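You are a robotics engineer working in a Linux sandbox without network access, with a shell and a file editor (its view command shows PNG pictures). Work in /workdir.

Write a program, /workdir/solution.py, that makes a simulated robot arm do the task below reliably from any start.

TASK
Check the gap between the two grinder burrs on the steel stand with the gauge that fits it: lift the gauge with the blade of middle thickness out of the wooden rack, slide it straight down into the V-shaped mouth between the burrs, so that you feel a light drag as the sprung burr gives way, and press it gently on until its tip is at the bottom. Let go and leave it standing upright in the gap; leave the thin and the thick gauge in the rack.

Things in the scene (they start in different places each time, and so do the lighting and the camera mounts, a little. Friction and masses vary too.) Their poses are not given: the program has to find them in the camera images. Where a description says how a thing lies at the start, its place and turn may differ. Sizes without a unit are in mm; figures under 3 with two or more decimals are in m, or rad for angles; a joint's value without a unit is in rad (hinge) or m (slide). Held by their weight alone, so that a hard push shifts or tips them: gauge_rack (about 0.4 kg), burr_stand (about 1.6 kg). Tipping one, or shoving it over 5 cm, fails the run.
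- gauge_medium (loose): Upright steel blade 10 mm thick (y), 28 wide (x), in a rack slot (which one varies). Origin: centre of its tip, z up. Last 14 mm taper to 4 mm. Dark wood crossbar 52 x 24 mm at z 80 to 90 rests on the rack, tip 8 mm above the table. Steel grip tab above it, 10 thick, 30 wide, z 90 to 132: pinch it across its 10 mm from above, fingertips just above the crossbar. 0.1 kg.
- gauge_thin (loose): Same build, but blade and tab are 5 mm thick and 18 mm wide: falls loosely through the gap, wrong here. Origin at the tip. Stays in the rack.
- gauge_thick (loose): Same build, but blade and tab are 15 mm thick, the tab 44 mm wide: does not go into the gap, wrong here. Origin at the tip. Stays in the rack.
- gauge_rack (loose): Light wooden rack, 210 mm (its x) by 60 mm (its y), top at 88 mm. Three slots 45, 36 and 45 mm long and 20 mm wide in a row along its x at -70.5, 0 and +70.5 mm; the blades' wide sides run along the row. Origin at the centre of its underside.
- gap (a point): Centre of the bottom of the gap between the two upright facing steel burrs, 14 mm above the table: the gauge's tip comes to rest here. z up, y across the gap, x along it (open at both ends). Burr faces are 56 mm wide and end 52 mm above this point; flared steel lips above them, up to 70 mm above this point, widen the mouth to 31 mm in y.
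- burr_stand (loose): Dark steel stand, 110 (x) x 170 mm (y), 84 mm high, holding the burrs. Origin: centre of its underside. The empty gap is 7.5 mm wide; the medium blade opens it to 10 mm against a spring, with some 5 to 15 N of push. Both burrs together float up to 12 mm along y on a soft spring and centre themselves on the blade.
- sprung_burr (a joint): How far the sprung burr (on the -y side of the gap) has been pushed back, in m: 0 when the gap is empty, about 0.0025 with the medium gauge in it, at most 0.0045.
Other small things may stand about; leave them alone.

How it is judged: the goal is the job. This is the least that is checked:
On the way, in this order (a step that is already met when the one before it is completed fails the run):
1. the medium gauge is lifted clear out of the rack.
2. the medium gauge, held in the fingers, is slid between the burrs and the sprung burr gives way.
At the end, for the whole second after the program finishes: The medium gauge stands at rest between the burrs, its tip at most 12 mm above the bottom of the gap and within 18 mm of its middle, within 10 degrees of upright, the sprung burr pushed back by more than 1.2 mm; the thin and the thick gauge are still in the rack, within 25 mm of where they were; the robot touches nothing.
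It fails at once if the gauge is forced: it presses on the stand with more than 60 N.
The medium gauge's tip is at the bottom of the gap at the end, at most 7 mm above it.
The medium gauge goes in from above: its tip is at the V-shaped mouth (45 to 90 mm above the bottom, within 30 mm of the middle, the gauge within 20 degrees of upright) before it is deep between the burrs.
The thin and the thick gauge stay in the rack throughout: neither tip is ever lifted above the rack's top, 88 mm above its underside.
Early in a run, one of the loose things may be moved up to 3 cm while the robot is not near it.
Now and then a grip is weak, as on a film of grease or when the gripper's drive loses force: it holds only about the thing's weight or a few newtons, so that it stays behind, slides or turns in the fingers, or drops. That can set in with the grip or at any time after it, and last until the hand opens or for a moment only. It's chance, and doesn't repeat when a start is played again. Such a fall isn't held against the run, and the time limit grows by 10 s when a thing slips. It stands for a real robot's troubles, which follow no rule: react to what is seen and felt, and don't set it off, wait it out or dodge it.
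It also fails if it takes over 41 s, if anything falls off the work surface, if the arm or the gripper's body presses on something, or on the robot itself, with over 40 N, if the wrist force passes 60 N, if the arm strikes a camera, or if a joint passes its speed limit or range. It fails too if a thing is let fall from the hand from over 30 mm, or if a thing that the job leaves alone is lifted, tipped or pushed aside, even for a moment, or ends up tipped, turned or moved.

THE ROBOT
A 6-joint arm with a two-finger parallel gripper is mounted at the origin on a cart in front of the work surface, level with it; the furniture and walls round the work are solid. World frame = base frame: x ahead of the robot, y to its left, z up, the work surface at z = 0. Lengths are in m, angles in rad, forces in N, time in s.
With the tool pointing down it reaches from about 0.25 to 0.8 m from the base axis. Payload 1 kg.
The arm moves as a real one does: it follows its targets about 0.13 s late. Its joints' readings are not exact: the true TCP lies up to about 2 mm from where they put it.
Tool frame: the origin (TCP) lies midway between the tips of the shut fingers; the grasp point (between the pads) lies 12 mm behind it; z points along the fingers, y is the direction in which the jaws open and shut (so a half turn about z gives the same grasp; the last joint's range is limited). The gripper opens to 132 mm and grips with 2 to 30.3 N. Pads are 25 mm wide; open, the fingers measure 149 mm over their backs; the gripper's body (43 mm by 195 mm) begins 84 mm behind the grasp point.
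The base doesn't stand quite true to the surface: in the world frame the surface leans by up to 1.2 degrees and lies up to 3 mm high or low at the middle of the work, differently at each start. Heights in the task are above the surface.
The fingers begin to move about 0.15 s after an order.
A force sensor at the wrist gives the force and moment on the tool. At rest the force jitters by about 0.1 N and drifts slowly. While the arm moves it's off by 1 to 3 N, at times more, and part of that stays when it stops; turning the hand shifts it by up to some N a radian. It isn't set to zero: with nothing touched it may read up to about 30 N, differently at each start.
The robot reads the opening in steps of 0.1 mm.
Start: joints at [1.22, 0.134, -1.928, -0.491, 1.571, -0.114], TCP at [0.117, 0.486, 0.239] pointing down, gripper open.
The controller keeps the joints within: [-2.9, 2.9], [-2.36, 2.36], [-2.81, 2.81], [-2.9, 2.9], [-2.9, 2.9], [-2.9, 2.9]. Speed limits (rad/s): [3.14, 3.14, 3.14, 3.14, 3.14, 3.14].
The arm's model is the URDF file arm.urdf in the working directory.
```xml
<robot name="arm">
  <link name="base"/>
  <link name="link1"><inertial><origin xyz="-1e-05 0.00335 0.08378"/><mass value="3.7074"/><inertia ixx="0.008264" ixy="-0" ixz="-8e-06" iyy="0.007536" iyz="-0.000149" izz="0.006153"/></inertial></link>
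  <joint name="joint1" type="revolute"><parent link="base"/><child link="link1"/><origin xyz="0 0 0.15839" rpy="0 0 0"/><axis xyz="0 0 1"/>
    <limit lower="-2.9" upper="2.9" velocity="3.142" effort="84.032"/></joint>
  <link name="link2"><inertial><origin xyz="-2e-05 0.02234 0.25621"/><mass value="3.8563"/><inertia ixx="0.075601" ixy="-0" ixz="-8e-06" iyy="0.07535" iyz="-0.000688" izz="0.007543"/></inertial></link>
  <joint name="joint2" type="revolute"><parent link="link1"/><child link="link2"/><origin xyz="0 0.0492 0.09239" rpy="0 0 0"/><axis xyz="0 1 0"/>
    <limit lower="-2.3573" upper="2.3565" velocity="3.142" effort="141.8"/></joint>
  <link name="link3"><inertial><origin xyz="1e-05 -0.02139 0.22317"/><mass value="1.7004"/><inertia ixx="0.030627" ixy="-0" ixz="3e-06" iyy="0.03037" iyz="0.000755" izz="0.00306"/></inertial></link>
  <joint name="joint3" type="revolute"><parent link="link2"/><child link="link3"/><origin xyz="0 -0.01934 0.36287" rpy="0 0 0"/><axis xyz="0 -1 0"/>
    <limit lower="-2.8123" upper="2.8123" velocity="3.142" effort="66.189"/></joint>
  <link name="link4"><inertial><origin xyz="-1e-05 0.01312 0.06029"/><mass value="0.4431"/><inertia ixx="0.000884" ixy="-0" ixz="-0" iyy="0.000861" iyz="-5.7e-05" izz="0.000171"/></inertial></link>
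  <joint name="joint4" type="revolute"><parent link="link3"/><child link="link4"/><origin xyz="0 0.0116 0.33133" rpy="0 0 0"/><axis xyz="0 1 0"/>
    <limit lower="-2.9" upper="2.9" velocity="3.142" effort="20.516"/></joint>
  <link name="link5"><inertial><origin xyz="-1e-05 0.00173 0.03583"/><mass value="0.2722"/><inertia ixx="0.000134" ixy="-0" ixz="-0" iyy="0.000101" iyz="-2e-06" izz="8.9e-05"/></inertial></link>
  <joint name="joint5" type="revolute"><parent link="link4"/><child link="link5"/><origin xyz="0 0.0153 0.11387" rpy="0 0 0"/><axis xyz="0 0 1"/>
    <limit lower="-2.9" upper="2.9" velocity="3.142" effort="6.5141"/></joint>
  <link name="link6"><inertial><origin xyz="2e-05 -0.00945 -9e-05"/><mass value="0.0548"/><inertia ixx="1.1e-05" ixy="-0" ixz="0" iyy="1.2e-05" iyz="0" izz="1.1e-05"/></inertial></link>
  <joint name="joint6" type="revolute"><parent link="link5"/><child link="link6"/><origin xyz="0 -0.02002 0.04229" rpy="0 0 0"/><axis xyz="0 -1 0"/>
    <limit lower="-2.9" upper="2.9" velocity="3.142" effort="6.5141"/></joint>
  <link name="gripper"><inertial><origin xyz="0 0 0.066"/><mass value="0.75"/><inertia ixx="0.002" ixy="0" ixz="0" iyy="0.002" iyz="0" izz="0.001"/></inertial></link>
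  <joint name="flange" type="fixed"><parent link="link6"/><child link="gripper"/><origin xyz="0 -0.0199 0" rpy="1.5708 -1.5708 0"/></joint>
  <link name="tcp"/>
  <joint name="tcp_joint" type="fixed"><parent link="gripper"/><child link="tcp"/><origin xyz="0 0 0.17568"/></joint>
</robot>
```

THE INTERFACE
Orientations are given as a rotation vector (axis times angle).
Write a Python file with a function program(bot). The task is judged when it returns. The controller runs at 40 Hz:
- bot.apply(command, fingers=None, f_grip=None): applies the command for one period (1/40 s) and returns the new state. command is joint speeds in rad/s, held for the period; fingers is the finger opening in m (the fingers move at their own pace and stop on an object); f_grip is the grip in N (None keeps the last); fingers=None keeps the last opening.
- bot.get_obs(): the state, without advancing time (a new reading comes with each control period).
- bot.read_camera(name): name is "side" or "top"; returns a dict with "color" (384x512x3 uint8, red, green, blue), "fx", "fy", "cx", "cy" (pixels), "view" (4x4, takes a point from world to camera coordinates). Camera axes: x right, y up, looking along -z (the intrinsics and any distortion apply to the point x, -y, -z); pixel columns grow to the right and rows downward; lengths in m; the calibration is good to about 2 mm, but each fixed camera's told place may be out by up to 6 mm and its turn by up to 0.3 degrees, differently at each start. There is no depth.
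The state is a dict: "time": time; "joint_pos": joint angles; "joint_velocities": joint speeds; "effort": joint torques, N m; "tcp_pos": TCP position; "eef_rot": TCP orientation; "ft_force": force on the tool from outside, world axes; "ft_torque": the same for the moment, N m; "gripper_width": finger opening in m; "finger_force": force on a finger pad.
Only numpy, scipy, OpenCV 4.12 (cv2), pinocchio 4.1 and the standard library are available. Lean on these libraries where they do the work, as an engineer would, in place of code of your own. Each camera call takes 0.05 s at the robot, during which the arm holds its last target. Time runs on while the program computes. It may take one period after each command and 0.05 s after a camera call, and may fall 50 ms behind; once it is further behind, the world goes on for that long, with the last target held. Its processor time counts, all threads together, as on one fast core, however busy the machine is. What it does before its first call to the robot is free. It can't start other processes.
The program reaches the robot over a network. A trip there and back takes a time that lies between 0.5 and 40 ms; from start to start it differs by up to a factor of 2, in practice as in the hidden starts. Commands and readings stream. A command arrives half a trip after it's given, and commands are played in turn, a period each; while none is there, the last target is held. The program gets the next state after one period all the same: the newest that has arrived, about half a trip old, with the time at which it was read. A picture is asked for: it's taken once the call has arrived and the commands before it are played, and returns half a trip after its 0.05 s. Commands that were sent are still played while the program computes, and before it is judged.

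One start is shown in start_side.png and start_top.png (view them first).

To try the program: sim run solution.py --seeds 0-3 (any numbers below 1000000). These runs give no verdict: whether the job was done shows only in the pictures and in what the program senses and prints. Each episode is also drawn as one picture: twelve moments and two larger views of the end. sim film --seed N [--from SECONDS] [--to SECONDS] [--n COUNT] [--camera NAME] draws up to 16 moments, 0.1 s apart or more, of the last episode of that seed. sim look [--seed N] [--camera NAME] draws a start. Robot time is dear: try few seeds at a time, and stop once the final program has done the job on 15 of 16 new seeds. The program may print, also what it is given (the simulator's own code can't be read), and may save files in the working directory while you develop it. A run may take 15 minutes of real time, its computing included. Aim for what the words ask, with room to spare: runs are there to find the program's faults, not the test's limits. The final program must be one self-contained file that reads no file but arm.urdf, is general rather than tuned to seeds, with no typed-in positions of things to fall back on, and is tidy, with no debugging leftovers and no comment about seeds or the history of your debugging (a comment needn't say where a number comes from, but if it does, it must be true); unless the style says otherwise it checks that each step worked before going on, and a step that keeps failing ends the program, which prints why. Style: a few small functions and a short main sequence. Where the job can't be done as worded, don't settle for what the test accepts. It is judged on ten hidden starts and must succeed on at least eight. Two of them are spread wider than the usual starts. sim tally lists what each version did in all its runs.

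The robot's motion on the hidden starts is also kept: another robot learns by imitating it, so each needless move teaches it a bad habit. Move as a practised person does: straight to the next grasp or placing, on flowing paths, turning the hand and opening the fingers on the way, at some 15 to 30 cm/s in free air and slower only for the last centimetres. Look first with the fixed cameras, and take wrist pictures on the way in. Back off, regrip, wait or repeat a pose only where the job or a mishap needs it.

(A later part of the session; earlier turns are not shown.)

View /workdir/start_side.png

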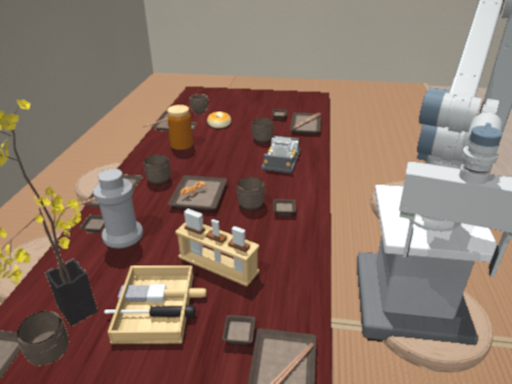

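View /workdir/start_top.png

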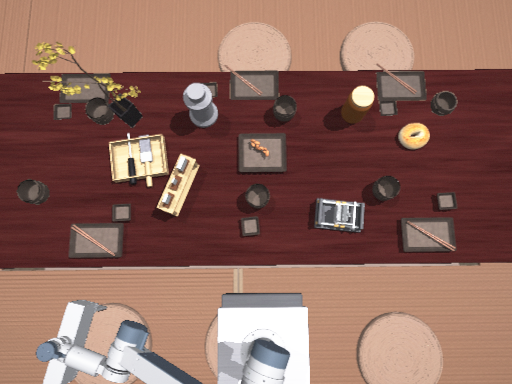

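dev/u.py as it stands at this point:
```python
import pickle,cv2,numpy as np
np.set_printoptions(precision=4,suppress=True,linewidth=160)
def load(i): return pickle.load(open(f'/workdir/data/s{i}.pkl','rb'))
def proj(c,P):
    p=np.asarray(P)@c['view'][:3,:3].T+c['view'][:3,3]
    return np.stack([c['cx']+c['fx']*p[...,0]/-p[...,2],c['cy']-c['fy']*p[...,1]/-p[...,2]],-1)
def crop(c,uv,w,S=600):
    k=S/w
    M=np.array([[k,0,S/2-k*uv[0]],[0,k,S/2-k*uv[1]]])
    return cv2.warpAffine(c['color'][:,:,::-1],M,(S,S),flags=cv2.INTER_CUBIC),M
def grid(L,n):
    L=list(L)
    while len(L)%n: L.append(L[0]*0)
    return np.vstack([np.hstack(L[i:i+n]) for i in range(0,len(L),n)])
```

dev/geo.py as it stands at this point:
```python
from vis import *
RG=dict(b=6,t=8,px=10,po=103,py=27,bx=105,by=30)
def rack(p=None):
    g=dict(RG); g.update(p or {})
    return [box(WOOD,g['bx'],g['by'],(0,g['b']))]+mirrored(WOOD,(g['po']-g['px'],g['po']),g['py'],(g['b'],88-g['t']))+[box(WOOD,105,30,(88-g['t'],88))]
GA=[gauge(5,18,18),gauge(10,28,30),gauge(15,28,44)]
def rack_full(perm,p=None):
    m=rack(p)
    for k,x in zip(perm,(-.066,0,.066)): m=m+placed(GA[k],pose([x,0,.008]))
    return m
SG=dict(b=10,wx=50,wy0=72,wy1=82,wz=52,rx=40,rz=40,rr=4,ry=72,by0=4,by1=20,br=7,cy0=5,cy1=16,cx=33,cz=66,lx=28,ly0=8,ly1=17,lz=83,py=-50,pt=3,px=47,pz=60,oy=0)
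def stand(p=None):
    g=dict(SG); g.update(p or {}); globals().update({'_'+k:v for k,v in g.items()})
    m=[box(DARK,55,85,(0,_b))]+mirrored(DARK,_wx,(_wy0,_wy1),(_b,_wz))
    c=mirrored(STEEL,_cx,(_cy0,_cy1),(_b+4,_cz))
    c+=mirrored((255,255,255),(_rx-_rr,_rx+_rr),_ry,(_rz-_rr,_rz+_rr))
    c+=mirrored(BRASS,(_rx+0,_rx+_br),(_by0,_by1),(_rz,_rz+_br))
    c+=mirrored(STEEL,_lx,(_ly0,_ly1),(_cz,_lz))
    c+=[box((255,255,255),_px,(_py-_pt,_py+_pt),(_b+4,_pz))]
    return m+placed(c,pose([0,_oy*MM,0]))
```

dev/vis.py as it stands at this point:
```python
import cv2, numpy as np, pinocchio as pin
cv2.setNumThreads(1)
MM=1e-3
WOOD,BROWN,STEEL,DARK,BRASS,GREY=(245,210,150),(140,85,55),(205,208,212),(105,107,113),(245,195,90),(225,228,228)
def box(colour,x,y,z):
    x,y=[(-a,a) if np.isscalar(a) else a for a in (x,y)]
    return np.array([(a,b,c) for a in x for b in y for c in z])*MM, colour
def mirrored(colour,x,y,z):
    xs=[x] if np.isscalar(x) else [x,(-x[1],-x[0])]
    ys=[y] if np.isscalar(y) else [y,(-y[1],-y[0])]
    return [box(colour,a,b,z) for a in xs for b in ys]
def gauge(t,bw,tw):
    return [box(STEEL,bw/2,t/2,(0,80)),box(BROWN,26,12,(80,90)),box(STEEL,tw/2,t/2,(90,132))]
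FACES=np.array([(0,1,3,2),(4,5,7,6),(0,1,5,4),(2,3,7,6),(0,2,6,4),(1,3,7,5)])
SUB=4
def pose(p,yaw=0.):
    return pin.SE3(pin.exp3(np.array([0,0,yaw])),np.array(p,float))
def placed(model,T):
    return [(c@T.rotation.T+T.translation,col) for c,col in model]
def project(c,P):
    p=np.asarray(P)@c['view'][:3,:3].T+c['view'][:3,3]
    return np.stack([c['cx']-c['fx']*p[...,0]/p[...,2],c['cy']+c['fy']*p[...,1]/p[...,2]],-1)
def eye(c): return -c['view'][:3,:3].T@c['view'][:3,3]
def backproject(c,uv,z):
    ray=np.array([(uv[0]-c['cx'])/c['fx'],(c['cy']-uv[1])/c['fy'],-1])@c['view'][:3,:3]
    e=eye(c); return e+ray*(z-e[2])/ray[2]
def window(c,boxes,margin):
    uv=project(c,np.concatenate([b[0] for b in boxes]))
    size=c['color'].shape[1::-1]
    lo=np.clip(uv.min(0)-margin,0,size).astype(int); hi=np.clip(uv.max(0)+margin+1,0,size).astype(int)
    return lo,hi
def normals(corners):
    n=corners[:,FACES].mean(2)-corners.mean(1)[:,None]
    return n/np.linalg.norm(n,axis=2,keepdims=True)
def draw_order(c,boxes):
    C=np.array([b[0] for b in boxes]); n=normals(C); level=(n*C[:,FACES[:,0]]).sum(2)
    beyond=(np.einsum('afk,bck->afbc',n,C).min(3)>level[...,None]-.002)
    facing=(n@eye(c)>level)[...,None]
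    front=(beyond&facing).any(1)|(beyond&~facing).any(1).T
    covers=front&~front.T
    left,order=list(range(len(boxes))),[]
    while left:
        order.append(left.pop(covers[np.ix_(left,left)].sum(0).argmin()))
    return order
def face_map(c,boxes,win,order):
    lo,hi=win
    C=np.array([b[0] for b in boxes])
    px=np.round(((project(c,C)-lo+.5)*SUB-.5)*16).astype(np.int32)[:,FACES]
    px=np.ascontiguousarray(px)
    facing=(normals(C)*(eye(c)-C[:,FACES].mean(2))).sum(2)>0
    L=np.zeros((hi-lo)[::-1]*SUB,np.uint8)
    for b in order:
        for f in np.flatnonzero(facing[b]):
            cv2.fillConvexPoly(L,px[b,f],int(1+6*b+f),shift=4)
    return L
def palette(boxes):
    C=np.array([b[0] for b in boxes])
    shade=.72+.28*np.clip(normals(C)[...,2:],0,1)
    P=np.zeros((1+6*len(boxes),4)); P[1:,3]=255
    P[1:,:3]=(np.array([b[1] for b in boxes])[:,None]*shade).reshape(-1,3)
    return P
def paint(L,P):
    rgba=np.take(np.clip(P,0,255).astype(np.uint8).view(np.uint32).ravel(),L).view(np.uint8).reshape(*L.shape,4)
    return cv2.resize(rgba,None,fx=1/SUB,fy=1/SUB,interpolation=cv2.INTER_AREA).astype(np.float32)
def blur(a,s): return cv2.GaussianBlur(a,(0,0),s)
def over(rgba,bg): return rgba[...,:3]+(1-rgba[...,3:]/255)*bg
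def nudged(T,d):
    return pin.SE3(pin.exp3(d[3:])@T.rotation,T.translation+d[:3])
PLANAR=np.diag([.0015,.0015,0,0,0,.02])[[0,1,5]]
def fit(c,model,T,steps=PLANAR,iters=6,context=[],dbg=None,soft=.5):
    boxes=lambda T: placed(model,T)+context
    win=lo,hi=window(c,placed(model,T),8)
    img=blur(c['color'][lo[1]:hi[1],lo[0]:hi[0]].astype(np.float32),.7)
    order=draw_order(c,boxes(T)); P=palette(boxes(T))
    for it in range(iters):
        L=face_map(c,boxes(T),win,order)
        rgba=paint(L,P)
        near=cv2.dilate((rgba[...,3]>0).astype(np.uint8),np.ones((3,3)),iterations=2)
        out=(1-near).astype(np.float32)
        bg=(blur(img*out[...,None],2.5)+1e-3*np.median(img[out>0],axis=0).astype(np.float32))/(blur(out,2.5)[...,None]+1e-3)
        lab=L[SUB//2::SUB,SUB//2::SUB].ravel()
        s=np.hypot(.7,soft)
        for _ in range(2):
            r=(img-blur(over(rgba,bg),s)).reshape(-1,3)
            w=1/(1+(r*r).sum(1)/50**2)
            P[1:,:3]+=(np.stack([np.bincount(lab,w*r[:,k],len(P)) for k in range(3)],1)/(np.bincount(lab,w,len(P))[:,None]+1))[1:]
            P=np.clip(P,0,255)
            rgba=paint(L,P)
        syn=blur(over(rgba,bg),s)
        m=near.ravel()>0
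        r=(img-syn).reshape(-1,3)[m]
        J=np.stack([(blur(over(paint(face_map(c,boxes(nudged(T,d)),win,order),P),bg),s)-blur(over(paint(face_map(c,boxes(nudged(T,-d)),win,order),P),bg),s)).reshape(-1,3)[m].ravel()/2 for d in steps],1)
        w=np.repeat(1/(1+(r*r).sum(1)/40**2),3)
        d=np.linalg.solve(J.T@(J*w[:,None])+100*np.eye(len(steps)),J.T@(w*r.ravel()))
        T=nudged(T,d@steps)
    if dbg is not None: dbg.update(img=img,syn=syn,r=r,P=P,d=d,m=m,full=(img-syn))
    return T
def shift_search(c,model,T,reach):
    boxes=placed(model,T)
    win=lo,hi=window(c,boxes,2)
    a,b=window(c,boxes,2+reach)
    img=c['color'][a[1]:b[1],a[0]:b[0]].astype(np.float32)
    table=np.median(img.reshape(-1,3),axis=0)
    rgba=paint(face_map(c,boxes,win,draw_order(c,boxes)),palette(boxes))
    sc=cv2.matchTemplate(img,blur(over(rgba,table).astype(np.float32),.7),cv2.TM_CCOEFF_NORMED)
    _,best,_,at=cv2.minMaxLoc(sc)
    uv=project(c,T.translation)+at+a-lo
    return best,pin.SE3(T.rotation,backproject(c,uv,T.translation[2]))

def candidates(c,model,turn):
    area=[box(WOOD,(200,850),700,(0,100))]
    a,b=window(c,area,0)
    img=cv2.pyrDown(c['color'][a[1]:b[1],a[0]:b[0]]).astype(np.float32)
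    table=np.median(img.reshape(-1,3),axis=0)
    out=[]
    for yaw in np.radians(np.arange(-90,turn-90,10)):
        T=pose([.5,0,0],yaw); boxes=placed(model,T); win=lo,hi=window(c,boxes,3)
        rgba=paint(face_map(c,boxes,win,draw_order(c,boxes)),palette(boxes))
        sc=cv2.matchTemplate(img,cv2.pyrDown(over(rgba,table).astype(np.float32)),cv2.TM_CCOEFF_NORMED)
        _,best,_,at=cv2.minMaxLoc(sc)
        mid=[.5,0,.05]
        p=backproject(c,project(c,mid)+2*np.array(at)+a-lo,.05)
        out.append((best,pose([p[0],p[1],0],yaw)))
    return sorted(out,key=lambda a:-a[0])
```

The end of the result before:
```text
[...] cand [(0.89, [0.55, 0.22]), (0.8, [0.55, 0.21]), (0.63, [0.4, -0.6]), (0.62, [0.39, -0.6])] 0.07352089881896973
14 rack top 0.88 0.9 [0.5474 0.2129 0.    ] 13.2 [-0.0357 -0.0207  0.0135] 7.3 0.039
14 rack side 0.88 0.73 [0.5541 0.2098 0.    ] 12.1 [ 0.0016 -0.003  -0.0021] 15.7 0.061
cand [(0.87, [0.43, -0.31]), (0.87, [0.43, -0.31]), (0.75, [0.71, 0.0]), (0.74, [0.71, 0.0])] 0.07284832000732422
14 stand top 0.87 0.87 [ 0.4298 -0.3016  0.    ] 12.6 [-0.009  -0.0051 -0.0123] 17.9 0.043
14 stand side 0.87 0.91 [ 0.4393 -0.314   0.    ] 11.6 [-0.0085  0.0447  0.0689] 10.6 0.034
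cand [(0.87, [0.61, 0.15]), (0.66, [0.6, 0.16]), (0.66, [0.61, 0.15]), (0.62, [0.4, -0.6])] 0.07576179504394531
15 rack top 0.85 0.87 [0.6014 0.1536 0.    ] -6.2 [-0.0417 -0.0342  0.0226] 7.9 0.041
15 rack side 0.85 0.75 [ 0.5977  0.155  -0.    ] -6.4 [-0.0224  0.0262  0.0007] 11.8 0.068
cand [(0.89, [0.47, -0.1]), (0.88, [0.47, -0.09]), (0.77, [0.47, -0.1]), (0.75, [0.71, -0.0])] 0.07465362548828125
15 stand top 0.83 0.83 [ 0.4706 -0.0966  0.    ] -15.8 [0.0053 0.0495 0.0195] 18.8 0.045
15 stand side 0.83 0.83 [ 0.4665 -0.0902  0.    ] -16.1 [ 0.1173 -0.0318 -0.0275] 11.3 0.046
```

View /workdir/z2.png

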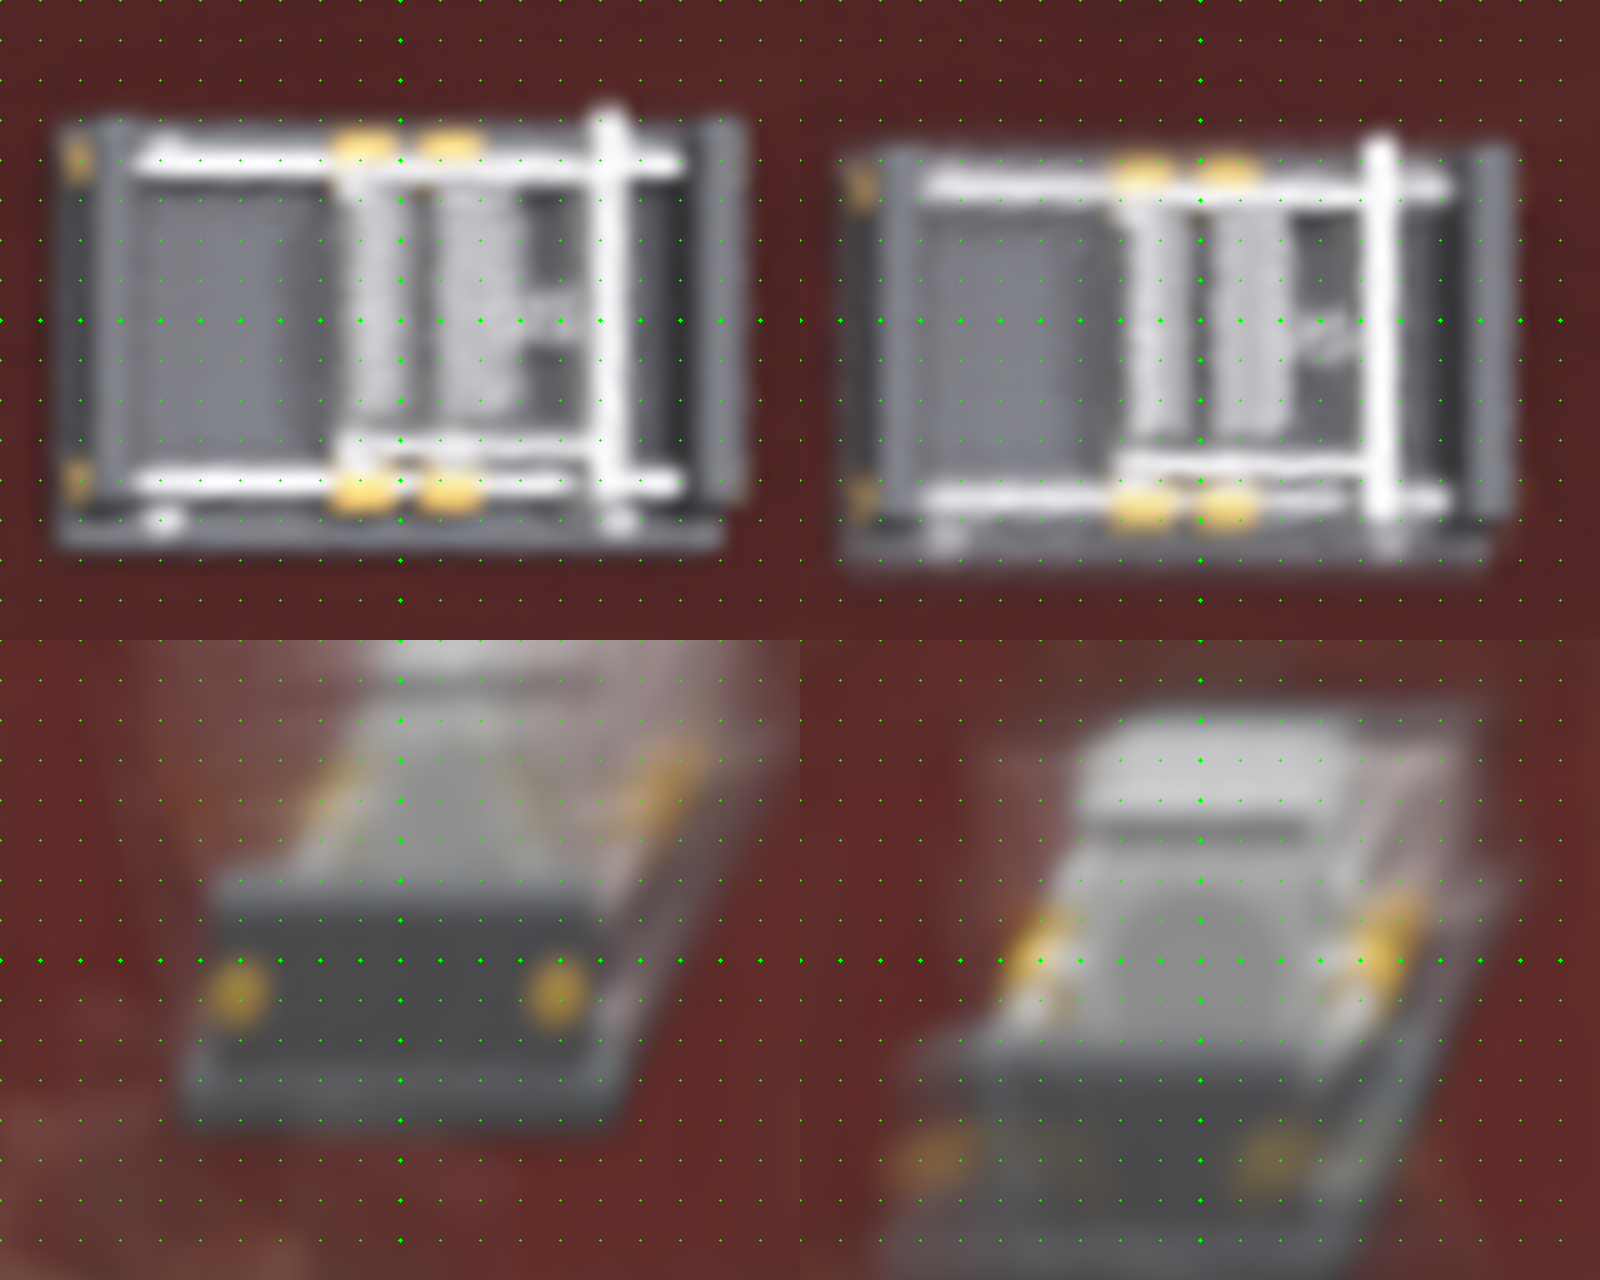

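```bash
cd /workdir/dev; cat > geo.py <<'E'
from vis import *
from types import SimpleNamespace as NS
WHITE=(255,255,255)
RG=dict(b=6,t=8,px=10,po=103,py=27,gx=66,kw=28)
def rack(p,perm):
    g=NS(**p)
    GA=[gauge(5,18,18),gauge(10,28,30),gauge(15,g.kw,44)]
    m=[box(WOOD,105,30,(0,g.b))]+mirrored(WOOD,(g.po-g.px,g.po),g.py,(g.b,88-g.t))+[box(WOOD,105,30,(88-g.t,88))]
    for k,x in zip(perm,(-g.gx*MM,0,g.gx*MM)): m=m+placed(GA[k],pose([x,0,.008]))
    return m
SG=dict(b=10,wx=48,wy0=68,wy1=78,wz=50,rx=40,rz=36,rr=3.5,by0=3,by1=18,br=7,cy0=4,cy1=16,cx=34,cz=64,lx=28,ly0=7,ly1=18,lz=83,py=-50,pt=4,px=47,pz=60,oy=0,loy=0,dr=5.5,tx=33,tz=58,tr=3)
def stand(p,perm=None):
    g=NS(**p)
    m=[box(DARK,55,85,(0,g.b))]+mirrored(DARK,g.wx,(g.wy0,g.wy1),(g.b,g.wz))
    m+=mirrored(BRASS,(g.rx-g.dr,g.rx+g.dr),(g.wy1,g.wy1+2),(g.rz-g.dr,g.rz+g.dr))
    m+=[box(WHITE,g.px,(g.py-g.pt,g.py+g.pt),(g.b+4,g.pz))]
    for s in (1,-1):
        for y in ((-g.wy0,g.py-g.pt),(g.py+g.pt,-g.by1+g.oy),(g.by1+g.oy,g.wy0)):
            m+=[box(WHITE,(s*g.rx-g.rr,s*g.rx+g.rr),y,(g.rz-g.rr,g.rz+g.rr))]
        m+=[box(WHITE,(s*g.tx-g.tr,s*g.tx+g.tr),(g.py+g.pt,g.cy1),(g.tz-g.tr,g.tz+g.tr))]
    c=mirrored(BRASS,(g.rx,g.rx+g.br),(g.by0,g.by1),(g.rz-g.br,g.rz+g.br))
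    l=mirrored(STEEL,g.cx,(g.cy0,g.cy1),(g.b+4,g.tz-g.tr))
    l+=mirrored(STEEL,g.lx,(g.ly0,g.ly1),(g.tz-g.tr,g.lz))
    return m+placed(c,pose([0,g.oy*MM,0]))+placed(l,pose([0,g.loy*MM,0]))
E
cat > opt.py <<'E'
from u import *
from geo import *
import sys
def optimise(make,G,items,rounds=6,fixed=()):
    G=dict(G); keys=[k for k in G if k not in fixed]
    for rd in range(rounds):
        H=np.eye(len(keys))*3e3; b=np.zeros(len(keys)); tot=0
        for it in items:
            c,T,arg,soft=it; dbg={}
            model=make(G,arg); T=it[1]=fit(c,model,T,dbg=dbg,iters=5,soft=soft)
            win,order,P,bg,m=[dbg[k] for k in ('win','order','P','bg','m')]
            R=lambda mod,T: blur(over(paint(face_map(c,placed(mod,T),win,order),P),bg),np.hypot(.7,soft)).reshape(-1,3)[m].ravel()
            r=dbg['img'].reshape(-1,3)[m].ravel()-R(model,T)
            w=np.repeat(1/(1+(r.reshape(-1,3)**2).sum(1)/40**2),3); tot+=np.log(1/w).mean()/len(items)
            Jg=np.stack([(R(make({**G,k:G[k]+1},arg),T)-R(make({**G,k:G[k]-1},arg),T))/2 for k in keys],1)
            Jp=np.stack([(R(model,nudged(T,d))-R(model,nudged(T,-d)))/2 for d in PLANAR],1)
            Jg=Jg-Jp@np.linalg.solve(Jp.T@(Jp*w[:,None]),Jp.T@(Jg*w[:,None]))
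            H+=Jg.T@(Jg*w[:,None]); b+=Jg.T@(w*r)
        d=np.linalg.solve(H,b)
        for k,v in zip(keys,d): G[k]+=float(np.clip(v,-2,2))
        print(round(tot,4),{k:round(v,1) for k,v in G.items()},flush=True)
    return G
def show(make,G,items,fn):
    out=[]
    for c,T,arg,soft in items:
        dbg={};fit(c,make(G,arg),T,dbg=dbg,soft=soft);k=440/max(dbg['img'].shape)
        for q in ('img','syn'): out.append(cv2.warpAffine(np.clip(dbg[q],0,255).astype(np.uint8)[...,::-1],np.array([[k,0,0],[0,k,0]]),(440,440),flags=cv2.INTER_CUBIC))
    cv2.imwrite(fn,grid(out,4))
if __name__=='__main__':
    res=pickle.load(open('res.pkl','rb')); name=sys.argv[1]
    items=[[load(s)[n],res[s,name,n],res[s,'perm'],.3 if n=='top' else .7] for s in range(16) for n in ('top','side')]
    make,G={'rack':(rack,RG),'stand':(stand,SG)}[name]
    G=optimise(make,G,items,8); show(make,G,items[:4],f'../z_{name}.png')
E
sed -i 's/dbg.update(img=img,/dbg.update(win=win,order=order,bg=bg,img=img,/' vis.py
export OMP_NUM_THREADS=1; python opt.py rack > r.log & python opt.py stand; wait; cat r.log
cat > hand0.py <<'E'
from u import *
from geo import *
L=[]
for n,w in (('top',130),('side',220)):
  for s in (0,2,6):
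    d=load(s); o=d['obs']; im,M=crop(d[n],proj(d[n],o['tcp_pos']+[0,0,.11]),w,660)
    T=pin.SE3(pin.exp3(o['eef_rot']),o['tcp_pos'])
    for C,_ in placed([box(0,21.5,97.5,(-160,-96)),box(0,12.5,(66,74),(-96,0)),box(0,12.5,(-74,-66),(-96,0))],T):
        uv=project(d[n],C)@M[:,:2].T+M[:,2]
        cv2.polylines(im,[uv[f].astype(np.int32) for f in FACES],True,(0,255,0))
    L.append(im)
cv2.imwrite('../z.png',grid(L,3))
E
python hand0.py
```

View /workdir/z_stand.png

View /workdir/z.png

```text
0.2152 {'b': 10.3, 'wx': 47.4, 'wy0': 68.2, 'wy1': 80.0, 'wz': 51.0, 'rx': 39.9, 'rz': 35.6, 'rr': 3.4, 'by0': 2.5, 'by1': 18.0, 'br': 6.7, 'cy0': 3.8, 'cy1': 17.6, 'cx': 34.7, 'cz': 64.0, 'lx': 28.0, 'ly0': 7.1, 'ly1': 18.6, 'lz': 83.2, 'py': -48.0, 'pt': 3.7, 'px': 47.6, 'pz': 60.9, 'oy': -0.0, 'loy': 0.9, 'dr': 5.4, 'tx': 33.6, 'tz': 57.7, 'tr': 2.8}
0.1728 {'b': 10.5, 'wx': 47.2, 'wy0': 68.7, 'wy1': 81.3, 'wz': 52.3, 'rx': 40.0, 'rz': 35.2, 'rr': 3.3, 'by0': 2.4, 'by1': 18.1, 'br': 6.4, 'cy0': 3.7, 'cy1': 19.0, 'cx': 35.1, 'cz': 64.0, 'lx': 27.9, 'ly0': 7.2, 'ly1': 19.0, 'lz': 83.4, 'py': -46.3, 'pt': 3.5, 'px': 48.0, 'pz': 61.2, 'oy': -0.0, 'loy': 1.5, 'dr': 5.4, 'tx': 33.9, 'tz': 57.5, 'tr': 2.7}
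0.1425 {'b': 10.6, 'wx': 47.1, 'wy0': 69.0, 'wy1': 81.5, 'wz': 53.3, 'rx': 40.0, 'rz': 34.7, 'rr': 3.2, 'by0': 2.5, 'by1': 18.1, 'br': 6.3, 'cy0': 3.4, 'cy1': 19.4, 'cx': 35.3, 'cz': 64.0, 'lx': 27.8, 'ly0': 7.3, 'ly1': 19.2, 'lz': 83.3, 'py': -45.8, 'pt': 3.5, 'px': 48.2, 'pz': 61.3, 'oy': -0.2, 'loy': 1.4, 'dr': 5.4, 'tx': 34.1, 'tz': 57.3, 'tr': 2.6}
0.1351 {'b': 10.4, 'wx': 47.1, 'wy0': 69.2, 'wy1': 81.5, 'wz': 53.8, 'rx': 40.0, 'rz': 34.3, 'rr': 3.1, 'by0': 2.5, 'by1': 18.0, 'br': 6.2, 'cy0': 3.2, 'cy1': 19.7, 'cx': 35.5, 'cz': 64.0, 'lx': 27.6, 'ly0': 7.5, 'ly1': 19.3, 'lz': 83.1, 'py': -45.7, 'pt': 3.6, 'px': 48.3, 'pz': 61.3, 'oy': -0.3, 'loy': 1.3, 'dr': 5.3, 'tx': 34.2, 'tz': 57.2, 'tr': 2.5}
0.1319 {'b': 10.4, 'wx': 47.0, 'wy0': 69.2, 'wy1': 81.4, 'wz': 54.3, 'rx': 40.1, 'rz': 34.1, 'rr': 3.0, 'by0': 2.5, 'by1': 18.0, 'br': 6.1, 'cy0': 2.9, 'cy1': 19.9, 'cx': 35.6, 'cz': 64.0, 'lx': 27.5, 'ly0': 7.6, 'ly1': 19.3, 'lz': 82.9, 'py': -45.7, 'pt': 3.7, 'px': 48.4, 'pz': 61.2, 'oy': -0.4, 'loy': 1.1, 'dr': 5.3, 'tx': 34.2, 'tz': 57.2, 'tr': 2.4}
0.1302 {'b': 10.5, 'wx': 46.9, 'wy0': 69.3, 'wy1': 81.3, 'wz': 54.7, 'rx': 40.1, 'rz': 34.0, 'rr': 3.0, 'by0': 2.5, 'by1': 18.0, 'br': 6.1, 'cy0': 2.7, 'cy1': 20.0, 'cx': 35.7, 'cz': 64.0, 'lx': 27.3, 'ly0': 7.8, 'ly1': 19.4, 'lz': 82.9, 'py': -45.6, 'pt': 3.8, 'px': 48.4, 'pz': 61.3, 'oy': -0.4, 'loy': 1.0, 'dr': 5.3, 'tx': 34.2, 'tz': 57.2, 'tr': 2.4}
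0.1291 {'b': 10.4, 'wx': 46.9, 'wy0': 69.3, 'wy1': 81.3, 'wz': 54.8, 'rx': 40.1, 'rz': 33.9, 'rr': 2.9, 'by0': 2.5, 'by1': 18.1, 'br': 6.1, 'cy0': 2.6, 'cy1': 20.1, 'cx': 35.7, 'cz': 64.0, 'lx': 27.1, 'ly0': 7.9, 'ly1': 19.3, 'lz': 82.9, 'py': -45.7, 'pt': 3.8, 'px': 48.4, 'pz': 61.1, 'oy': -0.4, 'loy': 0.9, 'dr': 5.3, 'tx': 34.2, 'tz': 57.1, 'tr': 2.3}
0.1283 {'b': 10.4, 'wx': 46.9, 'wy0': 69.3, 'wy1': 81.2, 'wz': 55.0, 'rx': 40.1, 'rz': 33.8, 'rr': 2.9, 'by0': 2.5, 'by1': 18.1, 'br': 6.1, 'cy0': 2.5, 'cy1': 20.1, 'cx': 35.7, 'cz': 64.0, 'lx': 27.0, 'ly0': 8.1, 'ly1': 19.3, 'lz': 82.8, 'py': -45.7, 'pt': 3.8, 'px': 48.4, 'pz': 61.0, 'oy': -0.3, 'loy': 0.9, 'dr': 5.3, 'tx': 34.2, 'tz': 57.0, 'tr': 2.3}
0.1588 {'b': 7.0, 't': 8.3, 'px': 10.8, 'po': 103.0, 'py': 26.0, 'gx': 66.0, 'kw': 27.7}
0.1551 {'b': 7.7, 't': 8.4, 'px': 11.3, 'po': 103.2, 'py': 25.4, 'gx': 66.0, 'kw': 27.4}
0.1537 {'b': 8.2, 't': 8.5, 'px': 11.7, 'po': 103.2, 'py': 25.1, 'gx': 66.0, 'kw': 27.2}
0.1534 {'b': 8.5, 't': 8.6, 'px': 11.9, 'po': 103.3, 'py': 25.0, 'gx': 66.0, 'kw': 27.2}
0.1532 {'b': 8.7, 't': 8.7, 'px': 12.0, 'po': 103.3, 'py': 24.9, 'gx': 66.0, 'kw': 27.2}
0.1532 {'b': 8.9, 't': 8.7, 'px': 12.1, 'po': 103.4, 'py': 24.9, 'gx': 66.0, 'kw': 27.1}
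0.1528 {'b': 9.0, 't': 8.7, 'px': 12.1, 'po': 103.4, 'py': 24.9, 'gx': 66.0, 'kw': 27.1}
0.1529 {'b': 9.0, 't': 8.8, 'px': 12.1, 'po': 103.4, 'py': 24.8, 'gx': 66.0, 'kw': 27.1}
```

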